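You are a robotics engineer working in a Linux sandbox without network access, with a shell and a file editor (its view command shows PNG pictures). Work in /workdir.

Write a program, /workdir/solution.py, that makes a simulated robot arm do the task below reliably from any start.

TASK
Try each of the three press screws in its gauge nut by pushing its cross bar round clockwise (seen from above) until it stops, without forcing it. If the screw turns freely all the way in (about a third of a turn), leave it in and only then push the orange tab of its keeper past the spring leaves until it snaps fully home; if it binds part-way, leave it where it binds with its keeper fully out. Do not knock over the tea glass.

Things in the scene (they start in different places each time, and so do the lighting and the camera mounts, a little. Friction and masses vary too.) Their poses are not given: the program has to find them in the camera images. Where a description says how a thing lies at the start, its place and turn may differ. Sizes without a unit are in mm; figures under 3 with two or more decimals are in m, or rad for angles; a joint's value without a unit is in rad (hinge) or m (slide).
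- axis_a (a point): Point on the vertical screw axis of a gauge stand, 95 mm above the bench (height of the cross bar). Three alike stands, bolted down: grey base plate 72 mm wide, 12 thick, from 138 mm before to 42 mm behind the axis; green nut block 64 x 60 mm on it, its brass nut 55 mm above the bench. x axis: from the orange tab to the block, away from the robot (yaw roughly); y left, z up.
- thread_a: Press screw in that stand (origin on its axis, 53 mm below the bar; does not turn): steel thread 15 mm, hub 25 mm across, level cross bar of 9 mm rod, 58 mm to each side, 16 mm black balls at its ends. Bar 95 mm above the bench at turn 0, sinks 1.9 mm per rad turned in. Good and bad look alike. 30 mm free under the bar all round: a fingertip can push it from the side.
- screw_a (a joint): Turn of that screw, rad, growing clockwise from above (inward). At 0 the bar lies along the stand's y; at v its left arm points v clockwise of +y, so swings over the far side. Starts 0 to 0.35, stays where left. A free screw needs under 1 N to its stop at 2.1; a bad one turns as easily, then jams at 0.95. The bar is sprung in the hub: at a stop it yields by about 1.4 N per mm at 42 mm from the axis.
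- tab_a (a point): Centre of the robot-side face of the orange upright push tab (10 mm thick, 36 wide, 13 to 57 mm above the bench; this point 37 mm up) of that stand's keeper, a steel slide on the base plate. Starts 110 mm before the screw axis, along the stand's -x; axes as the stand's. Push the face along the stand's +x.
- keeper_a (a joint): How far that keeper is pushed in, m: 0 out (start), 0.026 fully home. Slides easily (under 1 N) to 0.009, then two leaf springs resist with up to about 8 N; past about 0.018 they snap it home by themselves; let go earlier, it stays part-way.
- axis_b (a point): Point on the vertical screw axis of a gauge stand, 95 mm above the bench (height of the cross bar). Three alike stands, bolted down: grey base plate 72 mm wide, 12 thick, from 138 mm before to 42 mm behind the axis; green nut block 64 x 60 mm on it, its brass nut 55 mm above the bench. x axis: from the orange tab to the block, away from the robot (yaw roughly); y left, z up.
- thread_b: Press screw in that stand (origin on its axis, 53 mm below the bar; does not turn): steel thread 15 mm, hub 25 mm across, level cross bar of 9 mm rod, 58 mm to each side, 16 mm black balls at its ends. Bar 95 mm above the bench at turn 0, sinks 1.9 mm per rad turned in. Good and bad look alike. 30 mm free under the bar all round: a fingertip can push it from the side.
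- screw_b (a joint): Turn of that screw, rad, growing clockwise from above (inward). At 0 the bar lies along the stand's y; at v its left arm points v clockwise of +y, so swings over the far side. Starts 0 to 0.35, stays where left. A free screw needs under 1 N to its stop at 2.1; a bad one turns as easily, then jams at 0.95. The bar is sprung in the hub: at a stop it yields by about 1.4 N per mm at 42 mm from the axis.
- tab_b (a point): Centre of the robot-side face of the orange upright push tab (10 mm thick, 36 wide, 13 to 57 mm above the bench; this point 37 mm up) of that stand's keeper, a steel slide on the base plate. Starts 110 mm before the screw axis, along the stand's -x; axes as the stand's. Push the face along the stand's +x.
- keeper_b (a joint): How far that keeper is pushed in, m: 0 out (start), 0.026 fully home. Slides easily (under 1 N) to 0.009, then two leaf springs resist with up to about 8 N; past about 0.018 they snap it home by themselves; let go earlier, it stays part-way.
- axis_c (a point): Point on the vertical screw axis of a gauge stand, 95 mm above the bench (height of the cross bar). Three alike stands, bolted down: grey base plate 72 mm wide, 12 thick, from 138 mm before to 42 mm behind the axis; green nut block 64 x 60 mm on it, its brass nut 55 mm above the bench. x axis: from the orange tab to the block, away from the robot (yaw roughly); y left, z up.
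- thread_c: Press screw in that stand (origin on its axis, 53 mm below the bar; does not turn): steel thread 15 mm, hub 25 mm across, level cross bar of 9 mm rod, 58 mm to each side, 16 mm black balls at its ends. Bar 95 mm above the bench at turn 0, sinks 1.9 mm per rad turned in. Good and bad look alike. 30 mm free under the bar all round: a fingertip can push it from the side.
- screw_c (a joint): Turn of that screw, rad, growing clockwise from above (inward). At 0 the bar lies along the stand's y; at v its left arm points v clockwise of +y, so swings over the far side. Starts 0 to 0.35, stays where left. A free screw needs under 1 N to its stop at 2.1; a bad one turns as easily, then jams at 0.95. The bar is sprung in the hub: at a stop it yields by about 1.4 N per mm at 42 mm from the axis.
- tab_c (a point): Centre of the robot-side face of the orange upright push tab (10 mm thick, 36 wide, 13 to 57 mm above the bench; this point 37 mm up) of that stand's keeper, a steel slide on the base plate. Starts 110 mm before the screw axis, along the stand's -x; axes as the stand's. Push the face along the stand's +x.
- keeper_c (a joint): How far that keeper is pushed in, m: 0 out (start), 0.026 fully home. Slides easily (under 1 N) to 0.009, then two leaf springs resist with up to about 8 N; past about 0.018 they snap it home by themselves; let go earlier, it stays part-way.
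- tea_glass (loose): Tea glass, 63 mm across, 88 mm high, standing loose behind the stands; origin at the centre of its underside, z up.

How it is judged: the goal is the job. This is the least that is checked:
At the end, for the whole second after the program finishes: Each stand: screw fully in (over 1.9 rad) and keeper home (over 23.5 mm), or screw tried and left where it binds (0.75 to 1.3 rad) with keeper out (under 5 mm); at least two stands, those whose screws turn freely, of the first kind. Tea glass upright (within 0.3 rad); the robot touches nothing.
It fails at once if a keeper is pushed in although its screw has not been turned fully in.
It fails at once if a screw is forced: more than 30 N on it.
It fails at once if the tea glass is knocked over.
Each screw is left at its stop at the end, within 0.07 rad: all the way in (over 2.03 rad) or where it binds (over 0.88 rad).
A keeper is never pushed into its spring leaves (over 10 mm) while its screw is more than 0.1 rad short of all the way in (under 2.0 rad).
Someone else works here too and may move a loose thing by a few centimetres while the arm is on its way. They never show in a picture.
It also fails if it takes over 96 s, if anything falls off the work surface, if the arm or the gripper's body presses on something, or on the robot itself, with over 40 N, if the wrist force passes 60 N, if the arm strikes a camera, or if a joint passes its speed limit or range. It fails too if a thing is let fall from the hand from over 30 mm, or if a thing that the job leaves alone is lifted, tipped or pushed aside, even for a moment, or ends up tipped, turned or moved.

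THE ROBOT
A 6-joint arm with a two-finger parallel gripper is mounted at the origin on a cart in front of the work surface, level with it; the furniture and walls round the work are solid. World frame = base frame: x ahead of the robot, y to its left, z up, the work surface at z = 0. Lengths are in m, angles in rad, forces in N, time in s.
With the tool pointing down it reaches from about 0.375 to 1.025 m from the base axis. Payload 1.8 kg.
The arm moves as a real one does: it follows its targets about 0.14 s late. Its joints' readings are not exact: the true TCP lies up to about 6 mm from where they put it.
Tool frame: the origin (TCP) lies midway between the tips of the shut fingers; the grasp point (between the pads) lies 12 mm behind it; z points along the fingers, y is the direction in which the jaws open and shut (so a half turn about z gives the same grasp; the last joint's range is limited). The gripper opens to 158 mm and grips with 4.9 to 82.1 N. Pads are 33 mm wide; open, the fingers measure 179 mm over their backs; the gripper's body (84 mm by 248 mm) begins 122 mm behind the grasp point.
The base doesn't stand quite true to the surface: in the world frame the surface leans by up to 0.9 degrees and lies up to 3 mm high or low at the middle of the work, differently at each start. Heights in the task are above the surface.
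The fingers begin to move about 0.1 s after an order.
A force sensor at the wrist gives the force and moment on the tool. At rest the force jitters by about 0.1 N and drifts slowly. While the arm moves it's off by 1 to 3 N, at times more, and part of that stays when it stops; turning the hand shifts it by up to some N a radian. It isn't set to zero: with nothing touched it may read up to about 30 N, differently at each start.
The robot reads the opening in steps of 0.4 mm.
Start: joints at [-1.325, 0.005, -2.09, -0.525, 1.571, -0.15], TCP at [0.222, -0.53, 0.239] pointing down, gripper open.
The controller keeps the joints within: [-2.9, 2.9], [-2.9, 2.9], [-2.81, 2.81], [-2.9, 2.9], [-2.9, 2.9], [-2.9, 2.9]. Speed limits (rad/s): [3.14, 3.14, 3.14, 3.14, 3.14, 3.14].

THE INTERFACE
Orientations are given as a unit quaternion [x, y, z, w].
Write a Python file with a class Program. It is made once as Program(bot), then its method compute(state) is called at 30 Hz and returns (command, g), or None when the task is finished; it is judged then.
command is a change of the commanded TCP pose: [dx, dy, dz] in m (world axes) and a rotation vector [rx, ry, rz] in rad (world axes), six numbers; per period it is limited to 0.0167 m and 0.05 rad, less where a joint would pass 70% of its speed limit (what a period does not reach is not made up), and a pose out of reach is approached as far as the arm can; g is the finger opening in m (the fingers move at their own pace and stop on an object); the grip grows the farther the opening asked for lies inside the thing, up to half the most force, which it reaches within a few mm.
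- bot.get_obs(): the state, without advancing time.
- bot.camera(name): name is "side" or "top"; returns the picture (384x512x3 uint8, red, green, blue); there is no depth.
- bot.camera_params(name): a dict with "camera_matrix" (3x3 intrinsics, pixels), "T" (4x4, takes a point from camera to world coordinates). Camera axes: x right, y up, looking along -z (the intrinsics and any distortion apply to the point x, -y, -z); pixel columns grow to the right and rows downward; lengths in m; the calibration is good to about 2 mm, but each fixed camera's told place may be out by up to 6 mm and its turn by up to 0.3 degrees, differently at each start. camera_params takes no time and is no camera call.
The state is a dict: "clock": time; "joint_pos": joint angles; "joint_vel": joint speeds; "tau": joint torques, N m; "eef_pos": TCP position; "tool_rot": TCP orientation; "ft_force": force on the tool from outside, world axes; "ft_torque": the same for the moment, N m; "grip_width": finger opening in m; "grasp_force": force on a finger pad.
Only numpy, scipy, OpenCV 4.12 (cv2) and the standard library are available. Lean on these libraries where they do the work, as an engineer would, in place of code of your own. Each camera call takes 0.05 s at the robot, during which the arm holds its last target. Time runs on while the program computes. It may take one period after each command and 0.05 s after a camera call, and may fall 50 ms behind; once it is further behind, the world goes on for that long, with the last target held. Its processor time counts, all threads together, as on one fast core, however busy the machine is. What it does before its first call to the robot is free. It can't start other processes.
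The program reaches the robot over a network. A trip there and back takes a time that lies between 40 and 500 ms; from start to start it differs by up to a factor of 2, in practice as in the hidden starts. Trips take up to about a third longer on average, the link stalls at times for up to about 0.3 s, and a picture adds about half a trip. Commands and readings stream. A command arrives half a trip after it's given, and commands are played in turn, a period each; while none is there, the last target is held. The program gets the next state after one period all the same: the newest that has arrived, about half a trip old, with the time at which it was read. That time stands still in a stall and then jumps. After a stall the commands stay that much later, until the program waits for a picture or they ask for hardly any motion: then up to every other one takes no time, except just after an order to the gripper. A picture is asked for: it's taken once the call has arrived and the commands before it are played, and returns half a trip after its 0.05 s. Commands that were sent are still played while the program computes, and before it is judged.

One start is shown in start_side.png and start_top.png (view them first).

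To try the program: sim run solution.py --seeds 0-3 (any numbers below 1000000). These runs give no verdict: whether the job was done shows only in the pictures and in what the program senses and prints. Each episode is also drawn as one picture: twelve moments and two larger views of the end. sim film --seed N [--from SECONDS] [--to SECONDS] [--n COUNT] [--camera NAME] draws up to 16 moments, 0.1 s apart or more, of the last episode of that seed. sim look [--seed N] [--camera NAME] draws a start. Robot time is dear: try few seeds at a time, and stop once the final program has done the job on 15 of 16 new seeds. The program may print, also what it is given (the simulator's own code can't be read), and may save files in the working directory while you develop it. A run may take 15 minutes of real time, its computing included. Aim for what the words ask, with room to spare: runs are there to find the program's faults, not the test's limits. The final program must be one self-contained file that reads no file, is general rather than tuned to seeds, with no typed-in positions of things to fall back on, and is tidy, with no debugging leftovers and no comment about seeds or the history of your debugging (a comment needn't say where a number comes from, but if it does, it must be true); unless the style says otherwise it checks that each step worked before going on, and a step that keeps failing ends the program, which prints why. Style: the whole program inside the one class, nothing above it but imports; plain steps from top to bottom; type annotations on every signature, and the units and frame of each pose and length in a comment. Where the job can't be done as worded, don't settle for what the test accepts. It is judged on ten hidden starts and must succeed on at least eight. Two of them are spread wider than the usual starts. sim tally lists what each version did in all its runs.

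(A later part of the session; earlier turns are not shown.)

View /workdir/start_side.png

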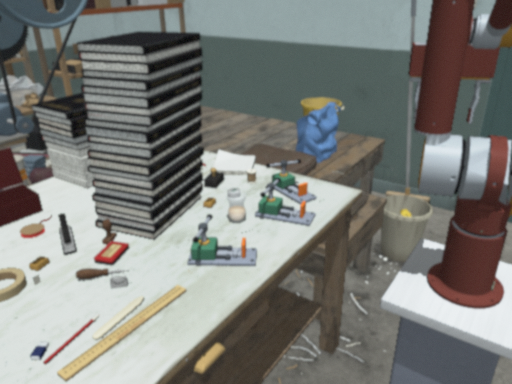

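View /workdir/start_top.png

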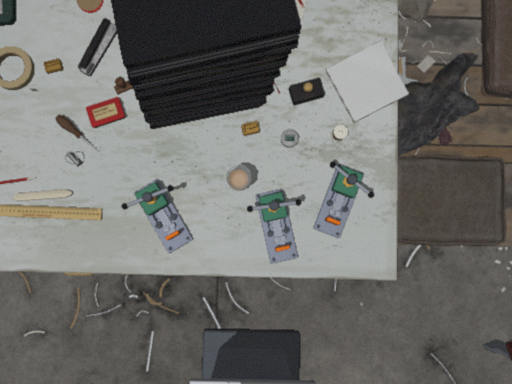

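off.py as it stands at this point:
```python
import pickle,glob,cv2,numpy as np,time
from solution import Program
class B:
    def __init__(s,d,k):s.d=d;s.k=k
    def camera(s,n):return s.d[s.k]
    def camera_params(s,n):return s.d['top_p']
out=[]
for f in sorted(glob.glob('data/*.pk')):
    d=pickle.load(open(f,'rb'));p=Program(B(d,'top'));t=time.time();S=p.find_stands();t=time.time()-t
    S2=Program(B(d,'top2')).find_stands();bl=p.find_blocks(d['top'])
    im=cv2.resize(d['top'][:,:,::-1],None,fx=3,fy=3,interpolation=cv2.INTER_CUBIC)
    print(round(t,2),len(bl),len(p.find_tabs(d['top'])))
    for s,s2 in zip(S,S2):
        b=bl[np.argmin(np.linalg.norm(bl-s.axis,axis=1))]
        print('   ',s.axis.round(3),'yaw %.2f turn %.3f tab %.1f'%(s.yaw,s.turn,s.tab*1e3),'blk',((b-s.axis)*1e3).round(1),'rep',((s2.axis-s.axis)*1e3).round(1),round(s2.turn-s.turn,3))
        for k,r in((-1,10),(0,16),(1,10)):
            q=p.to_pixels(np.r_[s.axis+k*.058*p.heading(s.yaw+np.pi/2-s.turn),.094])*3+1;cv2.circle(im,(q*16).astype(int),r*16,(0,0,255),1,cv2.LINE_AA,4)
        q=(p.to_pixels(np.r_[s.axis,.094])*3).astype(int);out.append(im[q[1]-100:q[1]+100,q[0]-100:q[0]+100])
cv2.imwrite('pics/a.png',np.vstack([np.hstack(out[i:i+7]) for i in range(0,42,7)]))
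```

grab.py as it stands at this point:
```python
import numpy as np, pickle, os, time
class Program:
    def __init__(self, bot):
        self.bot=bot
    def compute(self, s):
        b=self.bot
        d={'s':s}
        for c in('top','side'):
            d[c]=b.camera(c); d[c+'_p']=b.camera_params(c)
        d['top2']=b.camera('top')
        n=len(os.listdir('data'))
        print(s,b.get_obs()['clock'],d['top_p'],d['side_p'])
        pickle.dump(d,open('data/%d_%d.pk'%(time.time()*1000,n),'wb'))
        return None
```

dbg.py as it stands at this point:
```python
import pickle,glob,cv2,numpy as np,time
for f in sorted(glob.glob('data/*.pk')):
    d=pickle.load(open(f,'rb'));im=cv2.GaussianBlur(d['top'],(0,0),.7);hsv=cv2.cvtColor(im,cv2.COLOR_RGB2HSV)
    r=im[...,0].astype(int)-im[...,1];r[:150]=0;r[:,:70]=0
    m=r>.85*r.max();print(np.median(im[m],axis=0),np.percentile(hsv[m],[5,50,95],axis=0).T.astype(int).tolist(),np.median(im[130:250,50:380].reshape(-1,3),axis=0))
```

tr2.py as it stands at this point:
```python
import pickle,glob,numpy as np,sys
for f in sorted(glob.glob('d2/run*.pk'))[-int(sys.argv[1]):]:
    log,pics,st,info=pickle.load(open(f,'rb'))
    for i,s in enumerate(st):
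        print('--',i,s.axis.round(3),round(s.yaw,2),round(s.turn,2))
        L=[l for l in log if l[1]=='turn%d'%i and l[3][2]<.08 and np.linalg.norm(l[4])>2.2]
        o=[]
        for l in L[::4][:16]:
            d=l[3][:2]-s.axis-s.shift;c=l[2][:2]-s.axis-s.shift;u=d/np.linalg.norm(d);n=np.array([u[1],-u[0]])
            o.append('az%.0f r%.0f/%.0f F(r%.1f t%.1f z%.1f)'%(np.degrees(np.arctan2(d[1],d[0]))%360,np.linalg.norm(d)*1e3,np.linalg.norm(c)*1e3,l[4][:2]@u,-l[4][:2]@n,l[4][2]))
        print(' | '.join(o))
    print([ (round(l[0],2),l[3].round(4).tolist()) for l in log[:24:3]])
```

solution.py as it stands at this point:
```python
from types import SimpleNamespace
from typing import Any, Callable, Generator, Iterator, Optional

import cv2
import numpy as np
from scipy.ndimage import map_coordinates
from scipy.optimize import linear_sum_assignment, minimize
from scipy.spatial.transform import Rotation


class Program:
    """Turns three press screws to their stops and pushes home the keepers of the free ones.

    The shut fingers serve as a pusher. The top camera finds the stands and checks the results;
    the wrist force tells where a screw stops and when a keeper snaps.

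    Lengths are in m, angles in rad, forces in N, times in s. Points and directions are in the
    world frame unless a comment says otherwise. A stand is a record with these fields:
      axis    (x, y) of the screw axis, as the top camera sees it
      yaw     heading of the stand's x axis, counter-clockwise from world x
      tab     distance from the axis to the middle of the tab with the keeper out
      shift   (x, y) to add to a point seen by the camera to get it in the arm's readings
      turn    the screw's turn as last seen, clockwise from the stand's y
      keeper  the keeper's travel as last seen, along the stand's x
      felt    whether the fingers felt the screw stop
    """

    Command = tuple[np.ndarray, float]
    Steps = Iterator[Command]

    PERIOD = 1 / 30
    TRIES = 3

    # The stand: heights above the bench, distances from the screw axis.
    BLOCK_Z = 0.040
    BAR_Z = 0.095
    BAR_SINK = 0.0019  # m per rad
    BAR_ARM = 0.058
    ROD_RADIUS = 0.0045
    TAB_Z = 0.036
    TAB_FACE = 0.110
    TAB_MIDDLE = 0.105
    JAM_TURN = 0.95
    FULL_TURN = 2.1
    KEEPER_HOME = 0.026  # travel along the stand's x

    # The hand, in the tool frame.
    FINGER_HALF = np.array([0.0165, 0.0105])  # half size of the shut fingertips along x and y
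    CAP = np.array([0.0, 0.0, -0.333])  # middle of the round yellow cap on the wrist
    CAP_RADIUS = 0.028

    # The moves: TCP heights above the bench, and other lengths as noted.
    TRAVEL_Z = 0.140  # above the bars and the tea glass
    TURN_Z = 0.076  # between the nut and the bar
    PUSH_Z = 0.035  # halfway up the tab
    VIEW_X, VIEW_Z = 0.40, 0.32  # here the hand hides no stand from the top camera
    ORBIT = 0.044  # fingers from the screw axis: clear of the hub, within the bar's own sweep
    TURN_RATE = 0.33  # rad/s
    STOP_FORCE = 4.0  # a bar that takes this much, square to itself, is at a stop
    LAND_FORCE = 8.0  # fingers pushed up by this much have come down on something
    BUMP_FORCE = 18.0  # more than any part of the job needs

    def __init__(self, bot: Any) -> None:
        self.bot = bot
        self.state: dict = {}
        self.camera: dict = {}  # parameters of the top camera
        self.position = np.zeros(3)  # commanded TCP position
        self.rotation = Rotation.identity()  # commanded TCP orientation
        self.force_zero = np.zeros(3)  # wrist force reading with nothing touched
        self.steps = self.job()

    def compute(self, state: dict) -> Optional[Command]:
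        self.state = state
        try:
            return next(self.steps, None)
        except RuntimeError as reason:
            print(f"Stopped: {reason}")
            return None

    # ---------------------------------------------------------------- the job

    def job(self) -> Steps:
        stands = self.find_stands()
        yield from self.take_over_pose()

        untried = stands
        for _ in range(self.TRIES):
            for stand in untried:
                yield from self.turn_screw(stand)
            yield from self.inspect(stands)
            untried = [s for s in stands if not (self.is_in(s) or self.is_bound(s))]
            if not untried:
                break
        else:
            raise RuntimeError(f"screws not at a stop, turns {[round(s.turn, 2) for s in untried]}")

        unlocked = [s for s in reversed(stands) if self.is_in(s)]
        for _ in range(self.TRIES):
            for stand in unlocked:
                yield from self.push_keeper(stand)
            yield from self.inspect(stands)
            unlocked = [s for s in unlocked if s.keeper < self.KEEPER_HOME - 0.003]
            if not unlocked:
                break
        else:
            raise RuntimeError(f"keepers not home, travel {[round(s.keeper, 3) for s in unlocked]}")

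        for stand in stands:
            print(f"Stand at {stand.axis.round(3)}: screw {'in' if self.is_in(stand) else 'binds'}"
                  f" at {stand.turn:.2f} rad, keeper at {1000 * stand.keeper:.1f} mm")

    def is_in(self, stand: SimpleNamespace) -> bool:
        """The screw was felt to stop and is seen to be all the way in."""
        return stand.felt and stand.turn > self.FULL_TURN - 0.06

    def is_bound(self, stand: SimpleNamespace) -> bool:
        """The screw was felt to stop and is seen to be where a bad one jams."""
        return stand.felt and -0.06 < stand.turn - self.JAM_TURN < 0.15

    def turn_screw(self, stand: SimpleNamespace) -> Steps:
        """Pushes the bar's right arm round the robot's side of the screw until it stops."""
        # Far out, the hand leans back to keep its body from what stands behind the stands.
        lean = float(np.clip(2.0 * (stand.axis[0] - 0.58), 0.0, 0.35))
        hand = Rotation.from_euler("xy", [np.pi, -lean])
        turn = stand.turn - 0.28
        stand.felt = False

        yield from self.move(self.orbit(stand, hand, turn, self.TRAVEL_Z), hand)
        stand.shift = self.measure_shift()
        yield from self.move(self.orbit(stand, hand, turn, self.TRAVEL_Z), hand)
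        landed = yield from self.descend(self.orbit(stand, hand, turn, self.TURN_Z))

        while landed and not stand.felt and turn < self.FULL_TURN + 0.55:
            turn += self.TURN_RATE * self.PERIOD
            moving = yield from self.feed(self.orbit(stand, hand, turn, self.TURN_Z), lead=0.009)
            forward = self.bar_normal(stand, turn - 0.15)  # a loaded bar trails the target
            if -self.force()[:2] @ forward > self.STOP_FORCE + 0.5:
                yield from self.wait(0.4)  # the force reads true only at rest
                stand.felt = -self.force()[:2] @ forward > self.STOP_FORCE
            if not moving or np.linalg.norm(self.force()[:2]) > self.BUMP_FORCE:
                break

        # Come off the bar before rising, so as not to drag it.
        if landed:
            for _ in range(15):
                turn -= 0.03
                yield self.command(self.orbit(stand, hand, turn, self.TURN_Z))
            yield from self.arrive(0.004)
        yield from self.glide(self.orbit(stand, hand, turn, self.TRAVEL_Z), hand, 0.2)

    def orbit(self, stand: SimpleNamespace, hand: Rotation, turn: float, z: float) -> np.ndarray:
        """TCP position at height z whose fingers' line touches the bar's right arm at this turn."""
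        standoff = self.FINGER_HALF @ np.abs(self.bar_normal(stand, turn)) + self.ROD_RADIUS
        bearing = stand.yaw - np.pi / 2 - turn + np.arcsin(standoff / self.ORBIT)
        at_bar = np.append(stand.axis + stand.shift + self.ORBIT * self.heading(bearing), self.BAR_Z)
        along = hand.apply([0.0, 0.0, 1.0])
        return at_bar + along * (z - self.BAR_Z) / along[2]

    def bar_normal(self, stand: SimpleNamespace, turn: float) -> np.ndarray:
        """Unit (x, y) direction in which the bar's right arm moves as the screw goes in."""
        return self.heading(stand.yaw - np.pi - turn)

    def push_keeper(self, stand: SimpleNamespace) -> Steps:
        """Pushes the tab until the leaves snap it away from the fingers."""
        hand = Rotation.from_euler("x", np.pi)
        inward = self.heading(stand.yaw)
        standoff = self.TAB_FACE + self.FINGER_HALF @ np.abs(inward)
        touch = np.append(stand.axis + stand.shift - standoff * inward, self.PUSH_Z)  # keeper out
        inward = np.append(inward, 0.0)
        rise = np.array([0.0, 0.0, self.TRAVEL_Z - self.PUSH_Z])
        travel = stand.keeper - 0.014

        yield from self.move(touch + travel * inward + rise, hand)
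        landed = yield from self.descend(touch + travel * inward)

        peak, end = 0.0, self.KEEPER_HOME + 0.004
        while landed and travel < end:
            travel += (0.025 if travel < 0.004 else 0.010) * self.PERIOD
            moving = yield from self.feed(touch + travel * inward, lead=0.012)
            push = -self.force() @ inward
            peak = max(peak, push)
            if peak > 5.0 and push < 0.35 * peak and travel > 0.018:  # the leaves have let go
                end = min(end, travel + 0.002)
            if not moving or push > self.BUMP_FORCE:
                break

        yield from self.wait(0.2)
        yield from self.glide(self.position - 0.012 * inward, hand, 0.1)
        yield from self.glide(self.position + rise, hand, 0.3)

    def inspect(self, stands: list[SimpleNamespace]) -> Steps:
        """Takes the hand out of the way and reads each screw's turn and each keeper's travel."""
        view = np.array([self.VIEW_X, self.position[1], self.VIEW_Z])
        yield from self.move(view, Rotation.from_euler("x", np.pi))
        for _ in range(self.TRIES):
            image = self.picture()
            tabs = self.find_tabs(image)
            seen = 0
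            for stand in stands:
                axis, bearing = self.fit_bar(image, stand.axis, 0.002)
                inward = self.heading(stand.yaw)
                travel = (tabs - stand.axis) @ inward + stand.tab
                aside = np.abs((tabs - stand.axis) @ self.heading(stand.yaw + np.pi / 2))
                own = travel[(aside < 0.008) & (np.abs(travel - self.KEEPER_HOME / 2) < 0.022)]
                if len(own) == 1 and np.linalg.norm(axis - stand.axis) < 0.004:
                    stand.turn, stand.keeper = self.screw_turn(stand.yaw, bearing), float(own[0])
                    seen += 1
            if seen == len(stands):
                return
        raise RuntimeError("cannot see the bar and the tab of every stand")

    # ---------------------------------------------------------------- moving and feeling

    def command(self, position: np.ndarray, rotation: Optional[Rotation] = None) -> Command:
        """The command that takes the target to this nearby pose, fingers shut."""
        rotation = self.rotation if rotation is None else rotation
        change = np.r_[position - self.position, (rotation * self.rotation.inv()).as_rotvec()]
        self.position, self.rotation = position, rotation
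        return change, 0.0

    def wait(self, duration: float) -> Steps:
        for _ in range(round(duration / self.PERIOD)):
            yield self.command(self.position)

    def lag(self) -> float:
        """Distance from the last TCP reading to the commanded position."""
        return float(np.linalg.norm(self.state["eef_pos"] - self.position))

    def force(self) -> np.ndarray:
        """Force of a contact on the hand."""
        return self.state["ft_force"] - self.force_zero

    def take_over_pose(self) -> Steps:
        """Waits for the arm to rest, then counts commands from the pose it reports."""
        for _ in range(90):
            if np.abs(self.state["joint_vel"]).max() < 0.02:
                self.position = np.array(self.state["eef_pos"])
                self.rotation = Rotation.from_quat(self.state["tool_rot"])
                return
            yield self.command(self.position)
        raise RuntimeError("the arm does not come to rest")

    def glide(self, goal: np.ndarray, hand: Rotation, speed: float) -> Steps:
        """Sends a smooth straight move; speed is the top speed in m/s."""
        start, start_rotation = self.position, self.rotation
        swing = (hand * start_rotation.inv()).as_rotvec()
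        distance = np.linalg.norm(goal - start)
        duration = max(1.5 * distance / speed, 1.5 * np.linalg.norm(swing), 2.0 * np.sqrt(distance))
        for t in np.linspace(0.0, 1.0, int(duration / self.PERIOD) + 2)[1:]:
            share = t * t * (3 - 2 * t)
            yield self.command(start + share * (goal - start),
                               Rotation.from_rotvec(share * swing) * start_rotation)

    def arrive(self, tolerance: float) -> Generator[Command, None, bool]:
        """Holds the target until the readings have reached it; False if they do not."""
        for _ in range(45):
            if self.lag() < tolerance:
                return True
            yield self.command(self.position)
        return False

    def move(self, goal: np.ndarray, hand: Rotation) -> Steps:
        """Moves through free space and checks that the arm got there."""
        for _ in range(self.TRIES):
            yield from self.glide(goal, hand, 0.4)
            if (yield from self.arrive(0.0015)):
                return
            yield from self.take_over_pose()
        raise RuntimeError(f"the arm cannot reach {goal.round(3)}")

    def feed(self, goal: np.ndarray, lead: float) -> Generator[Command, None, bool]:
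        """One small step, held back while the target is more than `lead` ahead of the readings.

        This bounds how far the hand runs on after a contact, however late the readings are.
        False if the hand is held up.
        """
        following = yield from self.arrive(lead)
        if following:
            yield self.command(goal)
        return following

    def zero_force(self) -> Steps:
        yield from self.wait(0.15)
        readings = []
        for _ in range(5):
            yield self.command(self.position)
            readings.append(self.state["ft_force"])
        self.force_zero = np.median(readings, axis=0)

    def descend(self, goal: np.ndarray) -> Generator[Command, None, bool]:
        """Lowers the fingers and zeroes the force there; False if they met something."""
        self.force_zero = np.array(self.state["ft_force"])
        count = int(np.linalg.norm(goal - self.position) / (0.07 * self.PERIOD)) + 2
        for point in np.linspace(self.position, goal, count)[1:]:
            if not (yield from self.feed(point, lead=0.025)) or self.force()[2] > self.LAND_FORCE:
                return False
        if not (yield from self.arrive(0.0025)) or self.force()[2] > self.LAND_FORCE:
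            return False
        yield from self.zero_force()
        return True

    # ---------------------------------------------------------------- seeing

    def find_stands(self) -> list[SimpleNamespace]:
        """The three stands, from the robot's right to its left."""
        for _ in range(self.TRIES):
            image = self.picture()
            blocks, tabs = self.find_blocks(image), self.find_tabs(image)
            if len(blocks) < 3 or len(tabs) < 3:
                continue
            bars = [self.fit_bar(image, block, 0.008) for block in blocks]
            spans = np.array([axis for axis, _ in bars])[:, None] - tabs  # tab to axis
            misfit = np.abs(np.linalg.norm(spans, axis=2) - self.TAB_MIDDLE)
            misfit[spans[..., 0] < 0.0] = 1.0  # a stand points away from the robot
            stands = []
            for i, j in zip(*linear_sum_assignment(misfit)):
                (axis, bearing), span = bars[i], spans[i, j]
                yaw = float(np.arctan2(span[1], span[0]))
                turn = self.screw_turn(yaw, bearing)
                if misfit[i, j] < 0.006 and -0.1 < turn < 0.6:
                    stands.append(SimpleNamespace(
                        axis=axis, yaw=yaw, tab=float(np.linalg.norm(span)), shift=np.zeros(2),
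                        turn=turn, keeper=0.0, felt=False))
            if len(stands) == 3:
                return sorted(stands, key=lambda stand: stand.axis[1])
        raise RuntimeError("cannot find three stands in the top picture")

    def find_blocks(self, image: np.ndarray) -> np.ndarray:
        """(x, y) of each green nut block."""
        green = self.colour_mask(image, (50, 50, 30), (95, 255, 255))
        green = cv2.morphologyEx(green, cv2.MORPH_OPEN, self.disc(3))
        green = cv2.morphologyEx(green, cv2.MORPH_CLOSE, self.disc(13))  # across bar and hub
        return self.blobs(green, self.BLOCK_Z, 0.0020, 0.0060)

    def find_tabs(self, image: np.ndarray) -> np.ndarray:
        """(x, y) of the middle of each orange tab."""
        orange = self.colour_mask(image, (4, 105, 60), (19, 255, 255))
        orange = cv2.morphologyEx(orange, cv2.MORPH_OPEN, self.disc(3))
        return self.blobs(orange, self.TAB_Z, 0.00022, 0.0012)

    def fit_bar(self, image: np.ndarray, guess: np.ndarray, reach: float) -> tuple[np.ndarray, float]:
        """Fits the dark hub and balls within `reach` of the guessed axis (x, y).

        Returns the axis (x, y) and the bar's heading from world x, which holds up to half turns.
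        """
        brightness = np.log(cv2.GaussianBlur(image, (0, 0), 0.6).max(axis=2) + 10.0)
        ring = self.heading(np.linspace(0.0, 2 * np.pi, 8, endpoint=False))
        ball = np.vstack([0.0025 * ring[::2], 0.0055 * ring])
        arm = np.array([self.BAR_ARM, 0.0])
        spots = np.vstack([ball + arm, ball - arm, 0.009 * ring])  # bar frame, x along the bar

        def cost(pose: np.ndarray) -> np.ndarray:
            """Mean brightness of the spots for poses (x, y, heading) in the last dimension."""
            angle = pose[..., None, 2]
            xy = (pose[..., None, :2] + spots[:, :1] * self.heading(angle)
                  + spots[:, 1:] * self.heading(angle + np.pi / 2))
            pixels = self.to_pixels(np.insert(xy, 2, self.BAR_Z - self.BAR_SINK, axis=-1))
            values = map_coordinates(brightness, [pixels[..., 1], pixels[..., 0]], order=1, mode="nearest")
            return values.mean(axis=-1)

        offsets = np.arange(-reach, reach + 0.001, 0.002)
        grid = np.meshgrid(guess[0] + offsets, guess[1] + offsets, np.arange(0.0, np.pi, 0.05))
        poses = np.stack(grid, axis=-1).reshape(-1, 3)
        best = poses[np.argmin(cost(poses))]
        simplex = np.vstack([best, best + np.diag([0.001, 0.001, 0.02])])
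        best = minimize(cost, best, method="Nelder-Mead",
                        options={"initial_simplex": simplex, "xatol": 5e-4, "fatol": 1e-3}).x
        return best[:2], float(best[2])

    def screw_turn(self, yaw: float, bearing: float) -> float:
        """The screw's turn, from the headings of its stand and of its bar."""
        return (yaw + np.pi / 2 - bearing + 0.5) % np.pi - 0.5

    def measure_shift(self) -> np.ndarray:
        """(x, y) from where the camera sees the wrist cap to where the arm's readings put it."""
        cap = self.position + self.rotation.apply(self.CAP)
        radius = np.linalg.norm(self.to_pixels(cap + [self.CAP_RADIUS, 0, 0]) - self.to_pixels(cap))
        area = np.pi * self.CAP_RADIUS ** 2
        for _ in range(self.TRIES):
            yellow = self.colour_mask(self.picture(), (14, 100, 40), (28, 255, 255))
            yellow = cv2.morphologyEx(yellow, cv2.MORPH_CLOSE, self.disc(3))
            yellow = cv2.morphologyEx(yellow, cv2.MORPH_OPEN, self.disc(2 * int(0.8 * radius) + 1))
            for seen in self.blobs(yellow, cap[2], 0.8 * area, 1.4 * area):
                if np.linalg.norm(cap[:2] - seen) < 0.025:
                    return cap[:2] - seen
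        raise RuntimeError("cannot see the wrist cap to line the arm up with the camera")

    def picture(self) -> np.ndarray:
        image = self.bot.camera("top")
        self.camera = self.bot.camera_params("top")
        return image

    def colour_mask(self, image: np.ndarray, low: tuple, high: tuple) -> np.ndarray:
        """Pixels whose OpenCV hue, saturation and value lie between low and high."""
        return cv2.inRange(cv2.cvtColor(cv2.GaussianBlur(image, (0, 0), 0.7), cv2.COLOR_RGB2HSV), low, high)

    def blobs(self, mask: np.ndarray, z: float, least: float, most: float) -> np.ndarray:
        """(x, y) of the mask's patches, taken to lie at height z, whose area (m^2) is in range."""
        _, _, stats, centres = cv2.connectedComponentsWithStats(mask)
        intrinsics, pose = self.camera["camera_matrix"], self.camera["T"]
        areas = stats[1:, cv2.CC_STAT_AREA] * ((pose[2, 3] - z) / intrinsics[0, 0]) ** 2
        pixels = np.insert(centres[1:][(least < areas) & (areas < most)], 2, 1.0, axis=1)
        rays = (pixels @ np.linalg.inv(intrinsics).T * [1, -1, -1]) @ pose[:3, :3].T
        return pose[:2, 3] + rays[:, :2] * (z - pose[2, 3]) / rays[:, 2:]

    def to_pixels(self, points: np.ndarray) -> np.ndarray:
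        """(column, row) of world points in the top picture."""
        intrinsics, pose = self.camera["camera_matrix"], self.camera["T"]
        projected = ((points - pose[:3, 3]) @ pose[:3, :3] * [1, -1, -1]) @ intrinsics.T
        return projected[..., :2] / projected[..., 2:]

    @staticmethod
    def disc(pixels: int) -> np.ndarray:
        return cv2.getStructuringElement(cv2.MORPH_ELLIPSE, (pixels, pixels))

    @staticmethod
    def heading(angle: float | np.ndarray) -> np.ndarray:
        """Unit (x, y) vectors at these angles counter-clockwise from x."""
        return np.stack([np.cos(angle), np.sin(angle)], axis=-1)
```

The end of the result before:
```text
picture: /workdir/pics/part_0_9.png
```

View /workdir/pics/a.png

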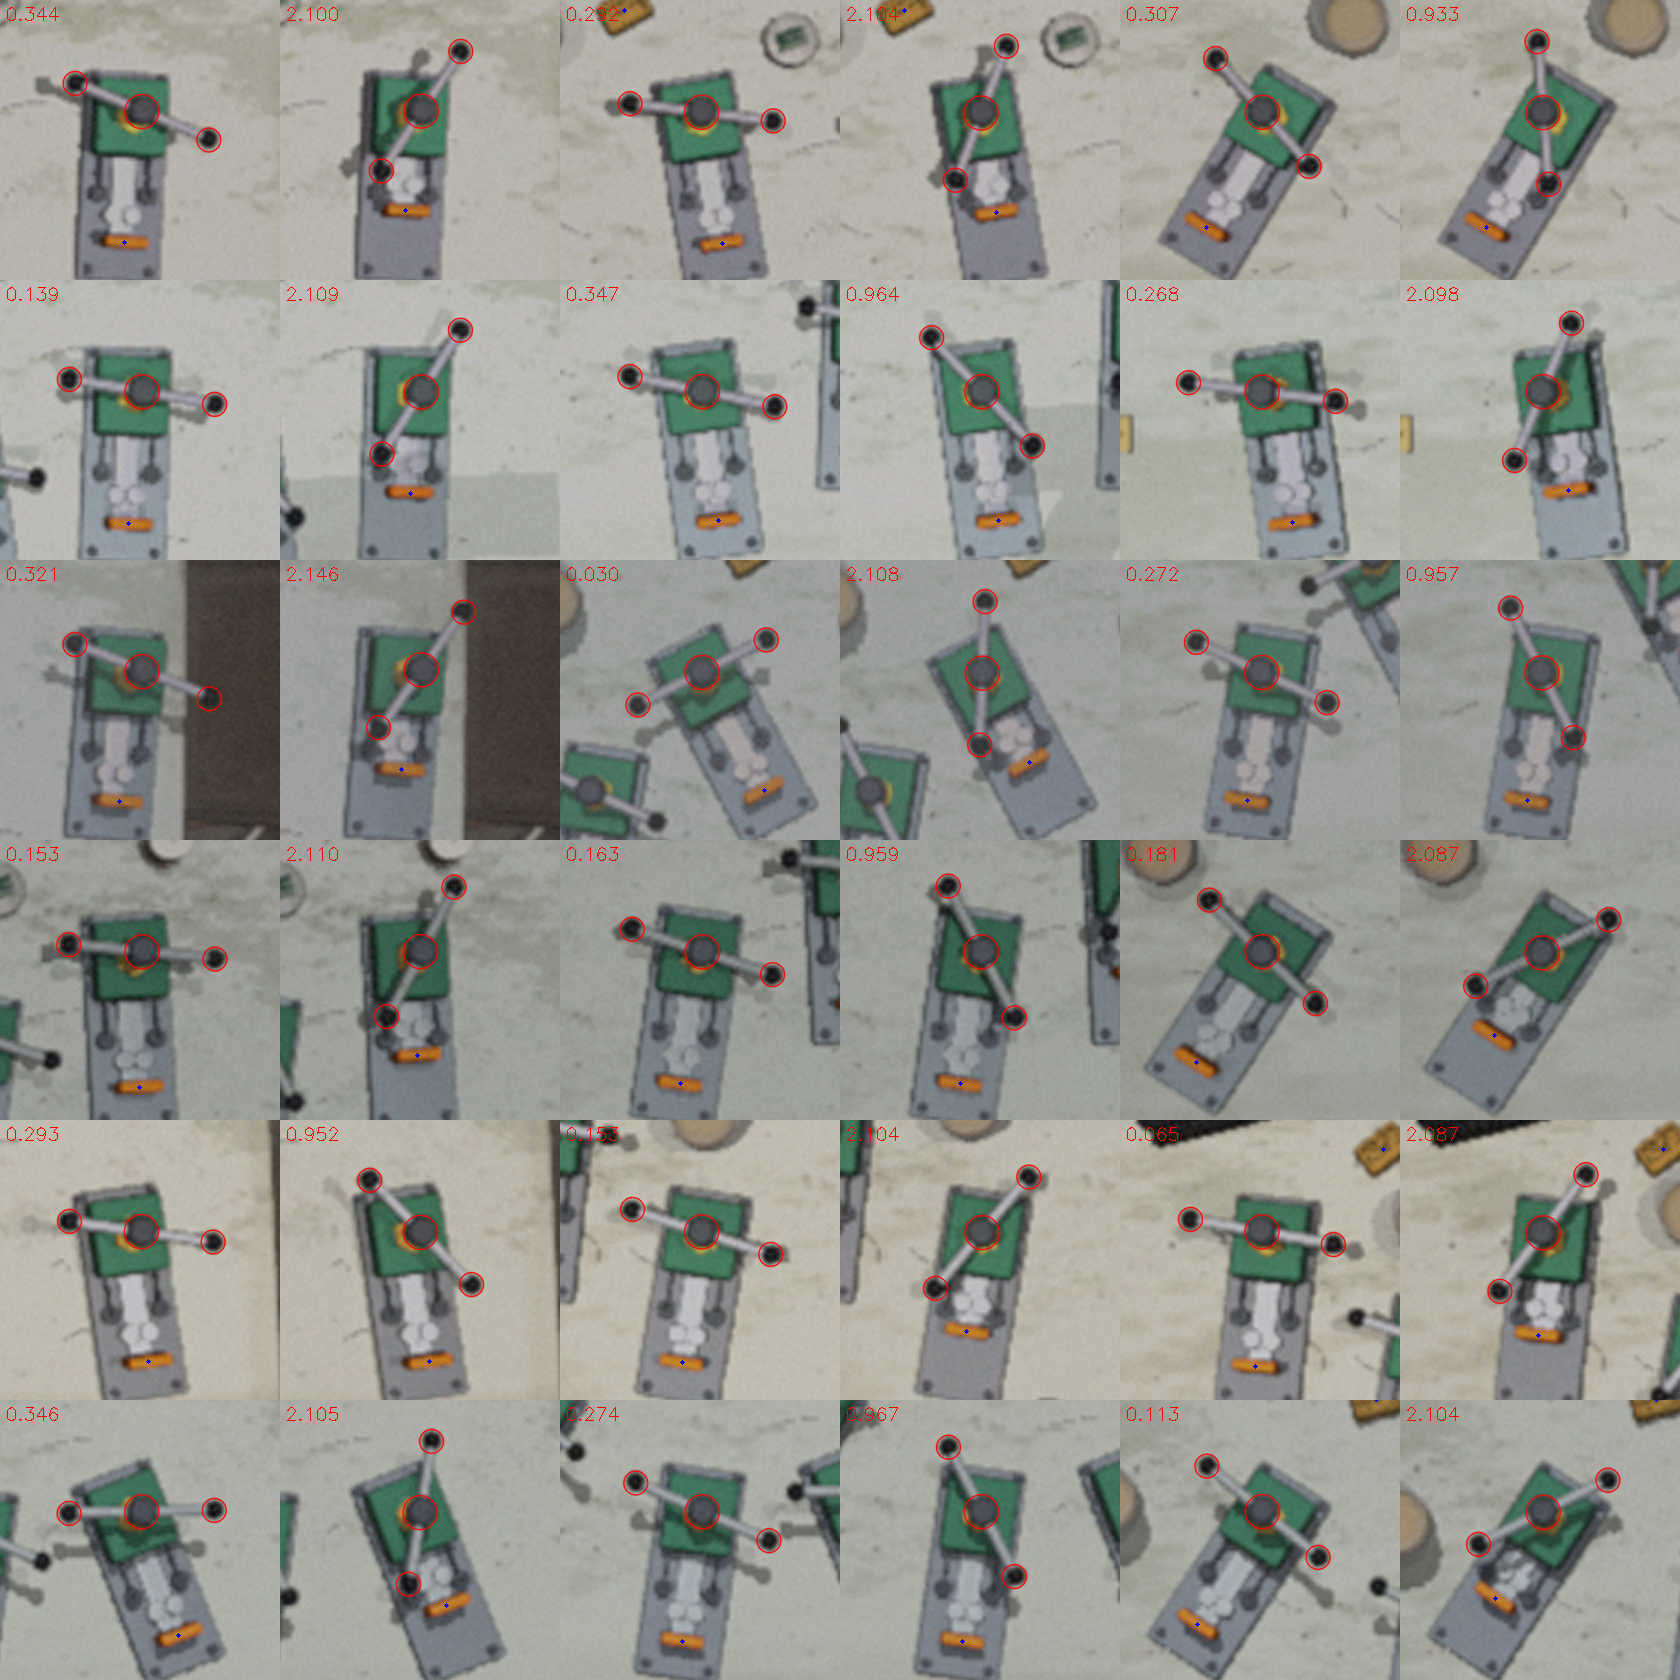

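```bash
cd /workdir; python3 - <<'E'
s=open('solution.py').read()
def rep(a,b,new):
    global s
    i=s.index(a);j=s.index(b,i);s=s[:i]+new+s[j:]
rep("        brightness = np.log","            angle = pose",'''        brightness = np.sqrt(cv2.GaussianBlur(image, (0, 0), 0.6).max(axis=2).astype(float))
        # Spots in the bar's frame (x along the bar): dark within a ball, lighter just outside it.
        ring = self.heading(np.linspace(0.0, 2 * np.pi, 12, endpoint=False))
        ball = np.vstack([0.0025 * ring[::3], 0.0055 * ring, 0.0105 * ring])
        ball_weights = np.repeat([1.0, 1.0, -0.8], [4, 12, 12])
        arm = np.array([self.BAR_ARM, 0.0])
        spots = np.vstack([ball + arm, ball - arm, 0.009 * ring])
        weights = np.r_[ball_weights, ball_weights, np.full(12, 0.7)]

        def cost(pose: np.ndarray) -> np.ndarray:
            """Weighted brightness of the spots for poses (x, y, heading) in the last dimension."""
''')
s=s.replace("return values.mean(axis=-1)","return values @ weights").replace('"fatol": 1e-3','"fatol": 0.01').replace("-0.333]","-0.340]").replace("# middle of the round yellow cap","# centre of the round yellow cap")
open('solution.py','w').write(s)
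E
cat > ev.py <<'E'
import pickle,glob,cv2,numpy as np,sys
from solution import Program
class B:
    def __init__(s,p):s.p=p
    def camera(s,n):return s.p[0]
    def camera_params(s,n):return s.p[1]
E=[]
for f in sorted(glob.glob('d2/run*.pk')):
    log,pics,st,info=pickle.load(open(f,'rb'));p=Program(B(pics[0]));S=p.find_stands();o=[]
    for s in S:
        a,b=p.fit_bar(pics[-1][0],s.axis,.002);v=p.screw_turn(s.yaw,b);e=v-(2.1 if v>1.5 else .95);E.append(e);o.append('%.3f (%.1f)'%(e,np.linalg.norm(a-s.axis)*1e3))
    print(o)
print(np.mean(E),np.std(E),np.abs(E).max())
E
python3 ev.py; python3 off.py | grep -c yaw
```

View /workdir/pics/part_0_9.png

```text
['0.005 (1.3)', '-0.011 (0.4)', '-0.009 (1.1)']
['-0.001 (1.2)', '-0.003 (0.1)', '0.013 (1.0)']
['-0.000 (0.6)', '0.004 (0.5)', '-0.008 (0.4)']
['0.008 (0.3)', '0.010 (0.2)', '-0.005 (0.6)']
['0.030 (1.5)', '0.004 (1.4)', '0.004 (0.2)']
['0.001 (0.2)', '0.009 (0.4)', '-0.010 (0.4)']
['0.004 (0.8)', '0.009 (0.4)', '-0.006 (0.8)']
['-0.000 (0.9)', '0.011 (0.2)', '-0.002 (0.4)']
0.002387453515442913 0.00903017343142104 0.030405706260559384
42
```

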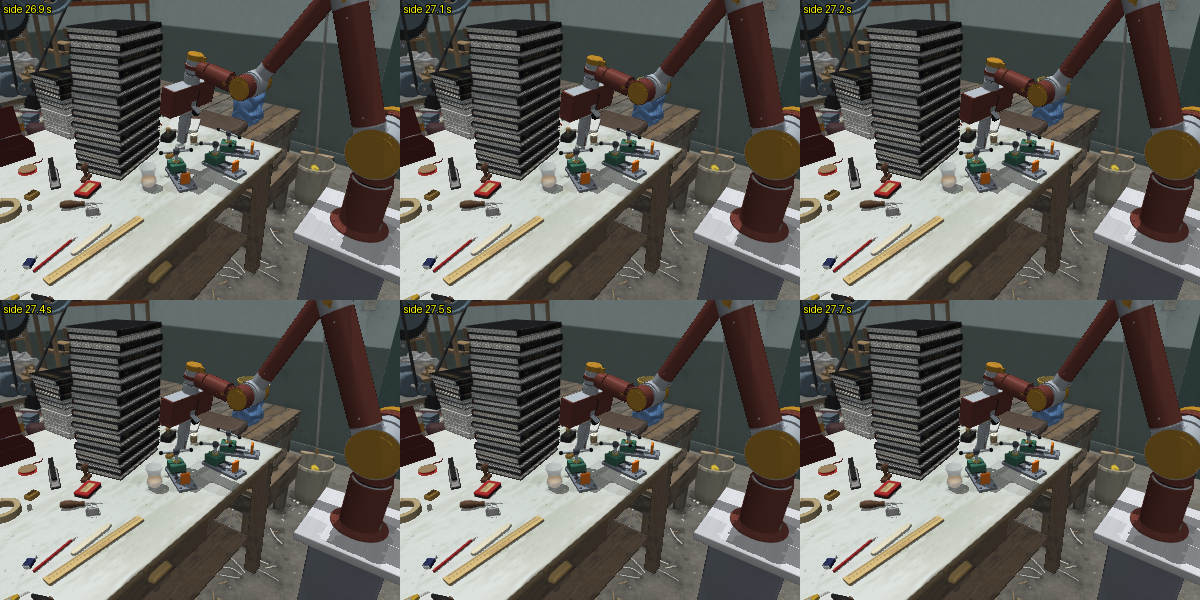

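```bash
cd /workdir; python3 - <<'E'
s=open('solution.py').read()
def sub(a,b):
    global s
    assert a in s,a;s=s.replace(a,b)
sub('''        yield from self.move(self.orbit(stand, hand, turn, self.TRAVEL_Z), hand)
        stand.shift =''','''        # Line the arm up with the camera, as near the stand as the picture shows the wrist cap.
        hover = self.orbit(stand, hand, turn, self.TRAVEL_Z)
        camera_y = self.camera["T"][1, 3]
        hover[1] = np.clip(hover[1], camera_y - self.CAP_IN_VIEW, camera_y + self.CAP_IN_VIEW)
        yield from self.move(hover, hand)
        stand.shift =''')
sub('''        stand.shift = self.measure_shift()
''','''        stand.shift = self.measure_shift()

''')
sub("    ORBIT = ","    CAP_IN_VIEW = 0.30  # farthest to the side of the top camera at which it sees the cap whole\n    ORBIT = ")
sub("self.disc(13))","self.disc(11))")
sub('''                return
            yield from self.take_over_pose()''','''                return
            yield from self.take_over_pose()  # the target kept here has drifted from the arm's own''')
open('solution.py','w').write(s)
E
mkdir -p old; mv data/* old/; sim run grab.py --seeds 100-127 | grep -c "ran ("; python3 off.py | awk '/yaw/{print} !/yaw/{}' | cut -c1-110
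```

```text
28
    [ 0.64  -0.228] yaw -0.14 turn 0.328 tab 105.1 blk [-0.7  2.8] rep [0.  0.1] 0.003
    [ 0.674 -0.074] yaw -0.50 turn 0.184 tab 105.5 blk [-0.5  1.2] rep [0. 0.] 0.0
    [0.641 0.138] yaw -0.54 turn 0.338 tab 106.1 blk [-0.4  0.2] rep [0. 0.] -0.001
    [ 0.633 -0.15 ] yaw 0.21 turn 0.011 tab 104.3 blk [0.3 0.8] rep [-0.   0.1] 0.001
    [0.645 0.077] yaw 0.10 turn 0.318 tab 104.1 blk [ 0.2 -0.2] rep [-0.  0.] 0.001
    [0.601 0.244] yaw 0.14 turn 0.183 tab 103.9 blk [ 1.1 -2. ] rep [0.  0.1] 0.001
    [ 0.569 -0.119] yaw 0.75 turn 0.350 tab 103.6 blk [1.3 0.9] rep [0.1 0. ] 0.0
    [0.646 0.014] yaw 0.03 turn 0.046 tab 103.6 blk [0.9 0.5] rep [ 0.2 -0. ] -0.003
    [0.59  0.239] yaw 0.25 turn 0.113 tab 103.8 blk [ 0.9 -0.4] rep [ 0. -0.] -0.001
    [ 0.616 -0.255] yaw -0.14 turn 0.219 tab 105.3 blk [-1.4  1.1] rep [0. 0.] 0.0
    [ 0.579 -0.09 ] yaw 0.07 turn 0.197 tab 106.3 blk [-0.2  0.7] rep [ 0. -0.] 0.0
    [0.661 0.245] yaw 0.17 turn 0.200 tab 105.0 blk [-0.9 -1. ] rep [-0.  0.] -0.0
    [ 0.616 -0.15 ] yaw 0.57 turn 0.188 tab 105.8 blk [-0.6  0.8] rep [ 0. -0.] -0.001
    [0.642 0.102] yaw 0.40 turn 0.092 tab 105.9 blk [-1.  -0.6] rep [ 0.1 -0. ] -0.0
    [0.645 0.311] yaw 0.04 turn 0.115 tab 105.6 blk [-1.  -1.7] rep [-0.  0.] 0.001
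    [ 0.559 -0.2  ] yaw -0.04 turn 0.177 tab 106.0 blk [-0.9  2.2] rep [-0.  0.] -0.002
    [ 0.672 -0.048] yaw -0.16 turn 0.127 tab 105.6 blk [-2.  1.] rep [ 0. -0.] -0.0
    [0.609 0.244] yaw -0.33 turn 0.071 tab 106.4 blk [-1.8 -2. ] rep [ 0. -0.] 0.0
    [ 0.597 -0.298] yaw -0.17 turn 0.043 tab 104.1 blk [0.5 4.6] rep [ 0.  -0.1] -0.001
    [ 0.697 -0.079] yaw -0.03 turn 0.018 tab 104.1 blk [-1.1  0.2] rep [0. 0.] -0.0
    [0.591 0.304] yaw 0.29 turn 0.097 tab 104.5 blk [-0.4 -2.7] rep [ 0.1 -0. ] 0.003
    [ 0.564 -0.254] yaw 0.00 turn 0.054 tab 105.9 blk [-0.6  1.4] rep [0.1 0. ] 0.003
    [ 0.676 -0.036] yaw 0.34 turn 0.251 tab 105.5 blk [-1.6 -0.3] rep [-0.2 -0. ] 0.004
    [0.576 0.149] yaw -0.57 turn 0.347 tab 105.2 blk [-0.7 -1.2] rep [-0. -0.] -0.0
    [ 0.618 -0.302] yaw -0.09 turn 0.037 tab 104.6 blk [0.2 3.6] rep [-0.1  0. ] 0.0
    [ 0.604 -0.146] yaw 0.09 turn 0.361 tab 104.4 blk [0.2 0.4] rep [0. 0.] 0.0
    [0.588 0.265] yaw -0.24 turn 0.050 tab 104.9 blk [ 0.1 -2.2] rep [ 0. -0.] 0.0
    [ 0.611 -0.181] yaw -0.32 turn 0.272 tab 104.2 blk [0.  0.4] rep [-0.1  0.1] -0.002
    [ 0.68  -0.036] yaw -0.34 turn 0.348 tab 104.2 blk [ 0.2 -1.3] rep [-0.  0.] 0.001
    [0.593 0.212] yaw 0.15 turn 0.276 tab 105.1 blk [-0.  -2.2] rep [-0.  -0.3] -0.003
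    [ 0.662 -0.216] yaw 0.46 turn 0.216 tab 104.7 blk [-0.3  2.7] rep [0. 0.] 0.001
    [ 0.662 -0.065] yaw -0.43 turn 0.225 tab 104.4 blk [-0.1  0.8] rep [0. 0.] 0.0
    [0.565 0.294] yaw -0.06 turn 0.166 tab 104.9 blk [-0.3 -2.4] rep [-0.1  0.1] -0.002
    [ 0.589 -0.274] yaw -0.08 turn 0.152 tab 105.9 blk [-1.2  2.5] rep [ 0. -0.] -0.003
    [0.573 0.051] yaw 0.22 turn 0.107 tab 105.9 blk [-0.6 -1.2] rep [ 0. -0.] 0.0
    [0.641 0.285] yaw 0.12 turn 0.332 tab 105.6 blk [-1.  -3.2] rep [0. 0.] 0.0
    [ 0.575 -0.237] yaw -0.38 turn 0.294 tab 103.7 blk [0.4 2.8] rep [-0. -0.] -0.0
    [0.667 0.149] yaw 0.78 turn 0.353 tab 104.6 blk [-0.3 -1.9] rep [ 0.1 -0. ] 0.001
    [0.588 0.27 ] yaw -0.38 turn 0.076 tab 104.4 blk [-0.2 -3.2] rep [-0.  -0.1] -0.007
    [ 0.586 -0.221] yaw -0.38 turn 0.098 tab 104.7 blk [0.5 0.9] rep [ 0. -0.] 0.0
    [ 0.683 -0.06 ] yaw 0.07 turn 0.050 tab 105.2 blk [-0.3  0.9] rep [0.  0.1] 0.001
    [0.598 0.236] yaw -0.12 turn 0.240 tab 106.1 blk [-0.4  0.1] rep [-0.1  0.1] 0.003
    [ 0.578 -0.304] yaw -0.16 turn 0.314 tab 104.8 blk [-0.   2.7] rep [-0.1  0. ] -0.003
    [ 0.571 -0.042] yaw -0.10 turn 0.124 tab 105.1 blk [ 0.4 -0.4] rep [-0.   0.1] 0.001
    [0.565 0.12 ] yaw -0.13 turn 0.353 tab 105.1 blk [ 0.4 -0.9] rep [-0.  0.] -0.0
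    [ 0.619 -0.288] yaw -0.22 turn 0.163 tab 105.6 blk [-0.4  1.8] rep [ 0. -0.] -0.001
    [0.594 0.066] yaw 0.54 turn 0.050 tab 105.7 blk [ 0.1 -0.9] rep [-0.  -0.1] 0.002
    [0.606 0.32 ] yaw 0.07 turn 0.223 tab 105.7 blk [-0.4 -1.6] rep [-0.1 -0.1] 0.001
    [ 0.648 -0.256] yaw -0.09 turn 0.296 tab 105.5 blk [-0.7  2.4] rep [-0.  0.] -0.001
    [ 0.632 -0.134] yaw -0.44 turn 0.311 tab 105.5 blk [-0.6  1. ] rep [-0.  0.] 0.001
    [0.607 0.245] yaw 0.28 turn 0.301 tab 106.1 blk [-1.2 -1.7] rep [-0.1 -0.1] -0.002
Traceback (most recent call last):
  File "/workdir/off.py", line 9, in <module>
    d=pickle.load(open(f,'rb'));p=Program(B(d,'top'));t=time.time();S=p.find_stands();t=time.time()-t
                                                                      ~~~~~~~~~~~~~^^
  File "/workdir/solution.py", line 332, in find_stands
    raise RuntimeError("cannot find three stands in the top picture")
RuntimeError: cannot find three stands in the top picture
```

```bash
cd /workdir; cat > dbg.py <<'E'
import pickle,glob,cv2,numpy as np,time
from solution import Program
class B:
    def __init__(s,d,k):s.d=d;s.k=k
    def camera(s,n):return s.d[s.k]
    def camera_params(s,n):return s.d['top_p']
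o=[]
for f in sorted(glob.glob('data/*.pk')+glob.glob('old/*.pk')):
  for k in('top','top2'):
    d=pickle.load(open(f,'rb'));p=Program(B(d,k));im=d[k]
    try:p.find_stands()
    except RuntimeError:
        b=p.find_blocks(im);t=p.find_tabs(im);print(f,k,b,t)
        for x in b:
            a,h=p.fit_bar(im,x,.008);print(a,h,np.linalg.norm(a-t,axis=1).round(3))
        g=p.colour_mask(im,(50,50,30),(95,255,255));r=p.colour_mask(im,(4,105,60),(19,255,255))
        o.append(cv2.resize(np.hstack([im[:,:,::-1][100:300,60:440],np.dstack([g*0,g,r])[100:300,60:440]]),None,fx=2,fy=2))
if o:cv2.imwrite('pics/a.png',np.vstack(o[:6]))
E
python3 dbg.py
```

View /workdir/pics/a.png

```text
data/1799221765570_17.pk top [[0.69996856 0.01820342]
 [0.61420193 0.24113014]] [[ 0.93234026  0.52866538]
 [ 0.73765192 -0.58023699]
 [ 0.64074227 -0.07587922]
 [ 0.59923968  0.0456911 ]
 [ 0.55448916  0.55238731]
 [ 0.5292036   0.3060571 ]
 [ 0.5313984  -0.24963858]]
[0.70083976 0.01789716] 1.3027782260578245 [0.561 0.599 0.111 0.105 0.554 0.335 0.317]
[0.61417086 0.24262197] 0.8488350867775716 [0.428 0.832 0.32  0.197 0.315 0.106 0.499]
data/1799221765570_17.pk top2 [[0.69989946 0.0182003 ]
 [0.61409768 0.24111731]] [[ 0.93233778  0.52864534]
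 [ 0.89191556 -0.11821124]
 [ 0.73817954 -0.58001802]
 [ 0.64085331 -0.07622017]
 [ 0.59911945  0.0456238 ]
 [ 0.55419709  0.54461556]
 [ 0.5292036   0.3060571 ]
 [ 0.53127104 -0.24942941]]
[0.70086588 0.01790207] 1.3031212275568653 [0.561 0.235 0.599 0.112 0.105 0.547 0.335 0.317]
[0.61418525 0.24258447] 0.8487501876806851 [0.428 0.455 0.832 0.32  0.198 0.308 0.106 0.499]
```

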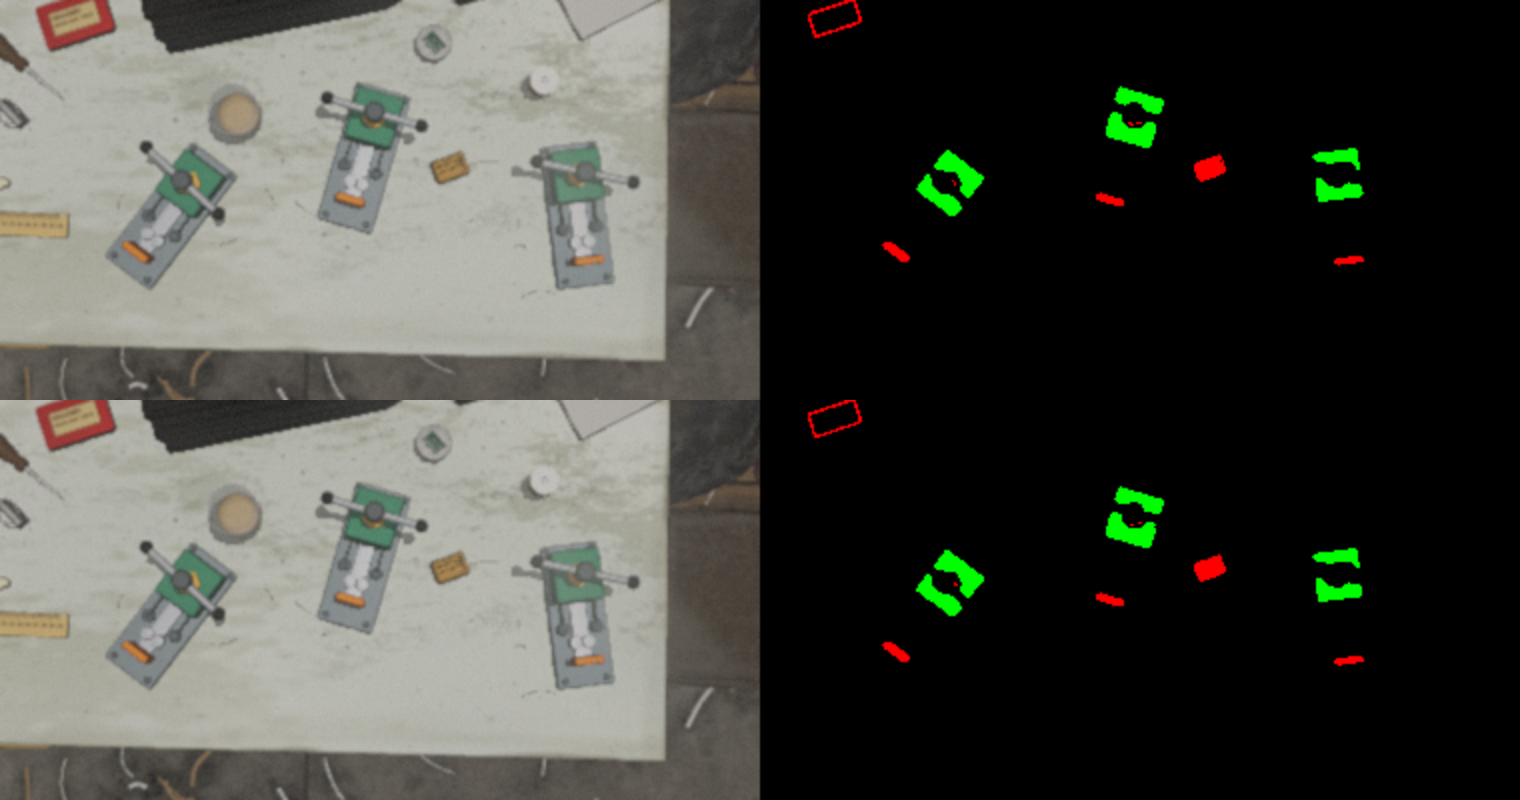

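```bash
cd /workdir; python3 - <<'E'
s=open('solution.py').read()
def sub(a,b):
    global s
    assert a in s,a;s=s.replace(a,b)
def rep(a,b,new):
    global s
    i=s.index(a);j=s.index(b,i);s=s[:i]+new+s[j:]
rep("    def colour_mask","    def blobs",'''    def colour_mask(self, image: np.ndarray, hues: tuple[int, int], chroma: int) -> np.ndarray:
        """Pixels within this range of OpenCV hues and with at least this chroma.

        Chroma (largest less smallest channel) stands up to glare better than saturation does.
        """
        smooth = cv2.GaussianBlur(image, (0, 0), 0.7)
        hue = cv2.cvtColor(smooth, cv2.COLOR_RGB2HSV)[..., 0]
        return ((hues[0] <= hue) & (hue <= hues[1]) & (np.ptp(smooth, axis=2) >= chroma)).astype(np.uint8)

''')
sub("(50, 50, 30), (95, 255, 255)","(52, 86), 16")
sub("(4, 105, 60), (19, 255, 255)","(4, 19), 45")
sub("(14, 100, 40), (28, 255, 255)","(14, 28), 42")
sub("self.disc(11))","self.disc(15))")
sub("self.BLOCK_Z, 0.0020, 0.0060","self.BLOCK_Z, 0.0020, 0.0070")
sub("0.00022, 0.0012","0.00018, 0.0014")
rep("            bars = [self.fit_bar","            if len(stands) == 3",'''            bars = [self.fit_bar(image, block, 0.008) for block in blocks]
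            axes, bearings = (np.array(column) for column in zip(*bars))

            # Pair each bar with a tab at the right distance, on the robot's side, whose
            # direction puts the screw near the start of its turn.
            spans = axes[:, None] - tabs
            lengths = np.linalg.norm(spans, axis=2)
            yaws = np.arctan2(spans[..., 1], spans[..., 0])
            turns = self.screw_turn(yaws, bearings[:, None])
            possible = (np.abs(yaws) < np.pi / 2) & (-0.1 < turns) & (turns < 0.55)
            misfit = np.where(possible, np.minimum(np.abs(lengths - self.TAB_MIDDLE), 0.01), 0.01)
            stands = [SimpleNamespace(axis=axes[i], yaw=float(yaws[i, j]), tab=float(lengths[i, j]),
                                      shift=np.zeros(2), turn=float(turns[i, j]), keeper=0.0, felt=False)
                      for i, j in zip(*linear_sum_assignment(misfit)) if misfit[i, j] < 0.006]
''')
sub("def screw_turn(self, yaw: float, bearing: float) -> float:","def screw_turn(self, yaw: float | np.ndarray, bearing: float | np.ndarray) -> float | np.ndarray:")
open('solution.py','w').write(s)
E
cat > stress.py <<'E'
import pickle,glob,cv2,numpy as np
from scipy.spatial.transform import Rotation as R
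from solution import Program
class B:
    def __init__(s,im,p):s.im=im;s.p=p
    def camera(s,n):return s.im
    def camera_params(s,n):return s.p
rng=np.random.default_rng(0)
def var(im,k):
    f=im.astype(float)
    f=[f,f*.7+.3*235,f*.6,f*[1.06,1,.92],f*[.93,1,1.06]][k]
    return np.clip(f+(k>0)*rng.normal(0,2,f.shape),0,255).astype('u1')
D=[pickle.load(open(f,'rb')) for f in sorted(glob.glob('data/*.pk')+glob.glob('old/*.pk'))]
ref={};clear=[]
for k in range(5):
    bad=[];m=np.zeros(3)
    for i,d in enumerate(D):
        try:S=Program(B(var(d['top'],k),d['top_p'])).find_stands()
        except RuntimeError:bad.append(i);continue
        a=np.array([[*s.axis,s.yaw,s.turn,s.tab] for s in S]);r=ref.setdefault(i,a)
        m=np.maximum(m,[np.abs(a-r)[:,:2].max()*1e3,np.abs(a-r)[:,2].max(),np.abs(a-r)[:,3].max()])
        if k==0:
          h=Program.heading
          for s in S:
            for tr in(-.014,0,.012,.024):
              c=s.axis+h(s.yaw)*(tr-.11-Program.FINGER_HALF@np.abs(h(s.yaw)))
              for o in S:
                if o is not s:
                  for v in(.95,2.1):
                    for g in(1,-1): clear.append(np.linalg.norm(np.maximum(np.abs(o.axis+g*.058*h(o.yaw+np.pi/2-v)-c)-[.019,.019],0))-.008)
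    print(k,'bad',bad,m.round(3))
A=np.vstack(list(ref.values()));print(A.min(0).round(3),A.max(0).round(3),'finger-neighbour ball',np.sort(clear)[:4].round(3))
for k in range(5):
    E=[];K=[];sh=[];bad=0
    for f in sorted(glob.glob('d2/run*.pk')):
        log,pics,st,info=pickle.load(open(f,'rb'));b=B(var(pics[0][0],k),pics[0][1]);p=Program(b)
        try:
            S=p.find_stands();b.im=var(pics[-1][0],k);p.move=lambda *a:iter(());list(p.inspect(S))
            E+=[s.turn-(2.1 if s.turn>1.5 else .95) for s in S];K+=[s.keeper*1e3-(26 if s.turn>1.5 else 0) for s in S]
            for pic in pics[1:4]:
                b.im=var(pic[0],k);p.position=pic[2];p.rotation=R.from_quat(pic[3]);sh.append(p.measure_shift()*1e3)
        except RuntimeError as e:print(f,e)
    sh=np.array(sh)
    if k==0: s0=sh;print(sh.reshape(-1,6).round(1))
    print(k,np.min(E).round(3),np.max(E).round(3),np.abs(K).max().round(1),np.abs(sh-s0).max().round(1) if len(sh)==len(s0) else '')
E
python3 stress.py
```

```text
0 bad [] [0. 0. 0.]
1 bad [] [0.537 0.023 0.024]
2 bad [15, 21] [0.217 0.025 0.025]
3 bad [] [0.228 0.016 0.015]
4 bad [] [0.43  0.024 0.026]
[ 0.55  -0.304 -0.739 -0.004  0.104] [0.701 0.331 0.779 0.369 0.107] finger-neighbour ball [0.049 0.054 0.06  0.06 ]
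[[ 1.9 -4.5  1.6 -5.1  2.3 -6.1]
 [-4.9  2.3 -5.1  0.8 -6.2 -0.1]
 [ 0.2  0.7  0.1  0.4 -0.8  0.4]
 [ 4.2 -1.3  3.4 -1.   2.3 -1.8]
 [-2.8  5.6 -1.2  2.  -1.6  1.2]
 [-0.8  1.6 -1.5  1.5 -1.3  1. ]
 [-1.7  5.3 -1.8  2.6 -0.6  1.5]
 [-7.9 -0.8 -7.8 -1.3 -7.8 -1.8]]
0 -0.017 0.034 0.6 0.0
1 -0.019 0.048 0.9 0.6
d2/run_1799221577_6286.pk cannot find three stands in the top picture
2 -0.019 0.023 0.8 
d2/run_1799221630_5708.pk cannot see the wrist cap to line the arm up with the camera
3 -0.013 0.036 0.8 
4 -0.016 0.04 0.9 0.7
```

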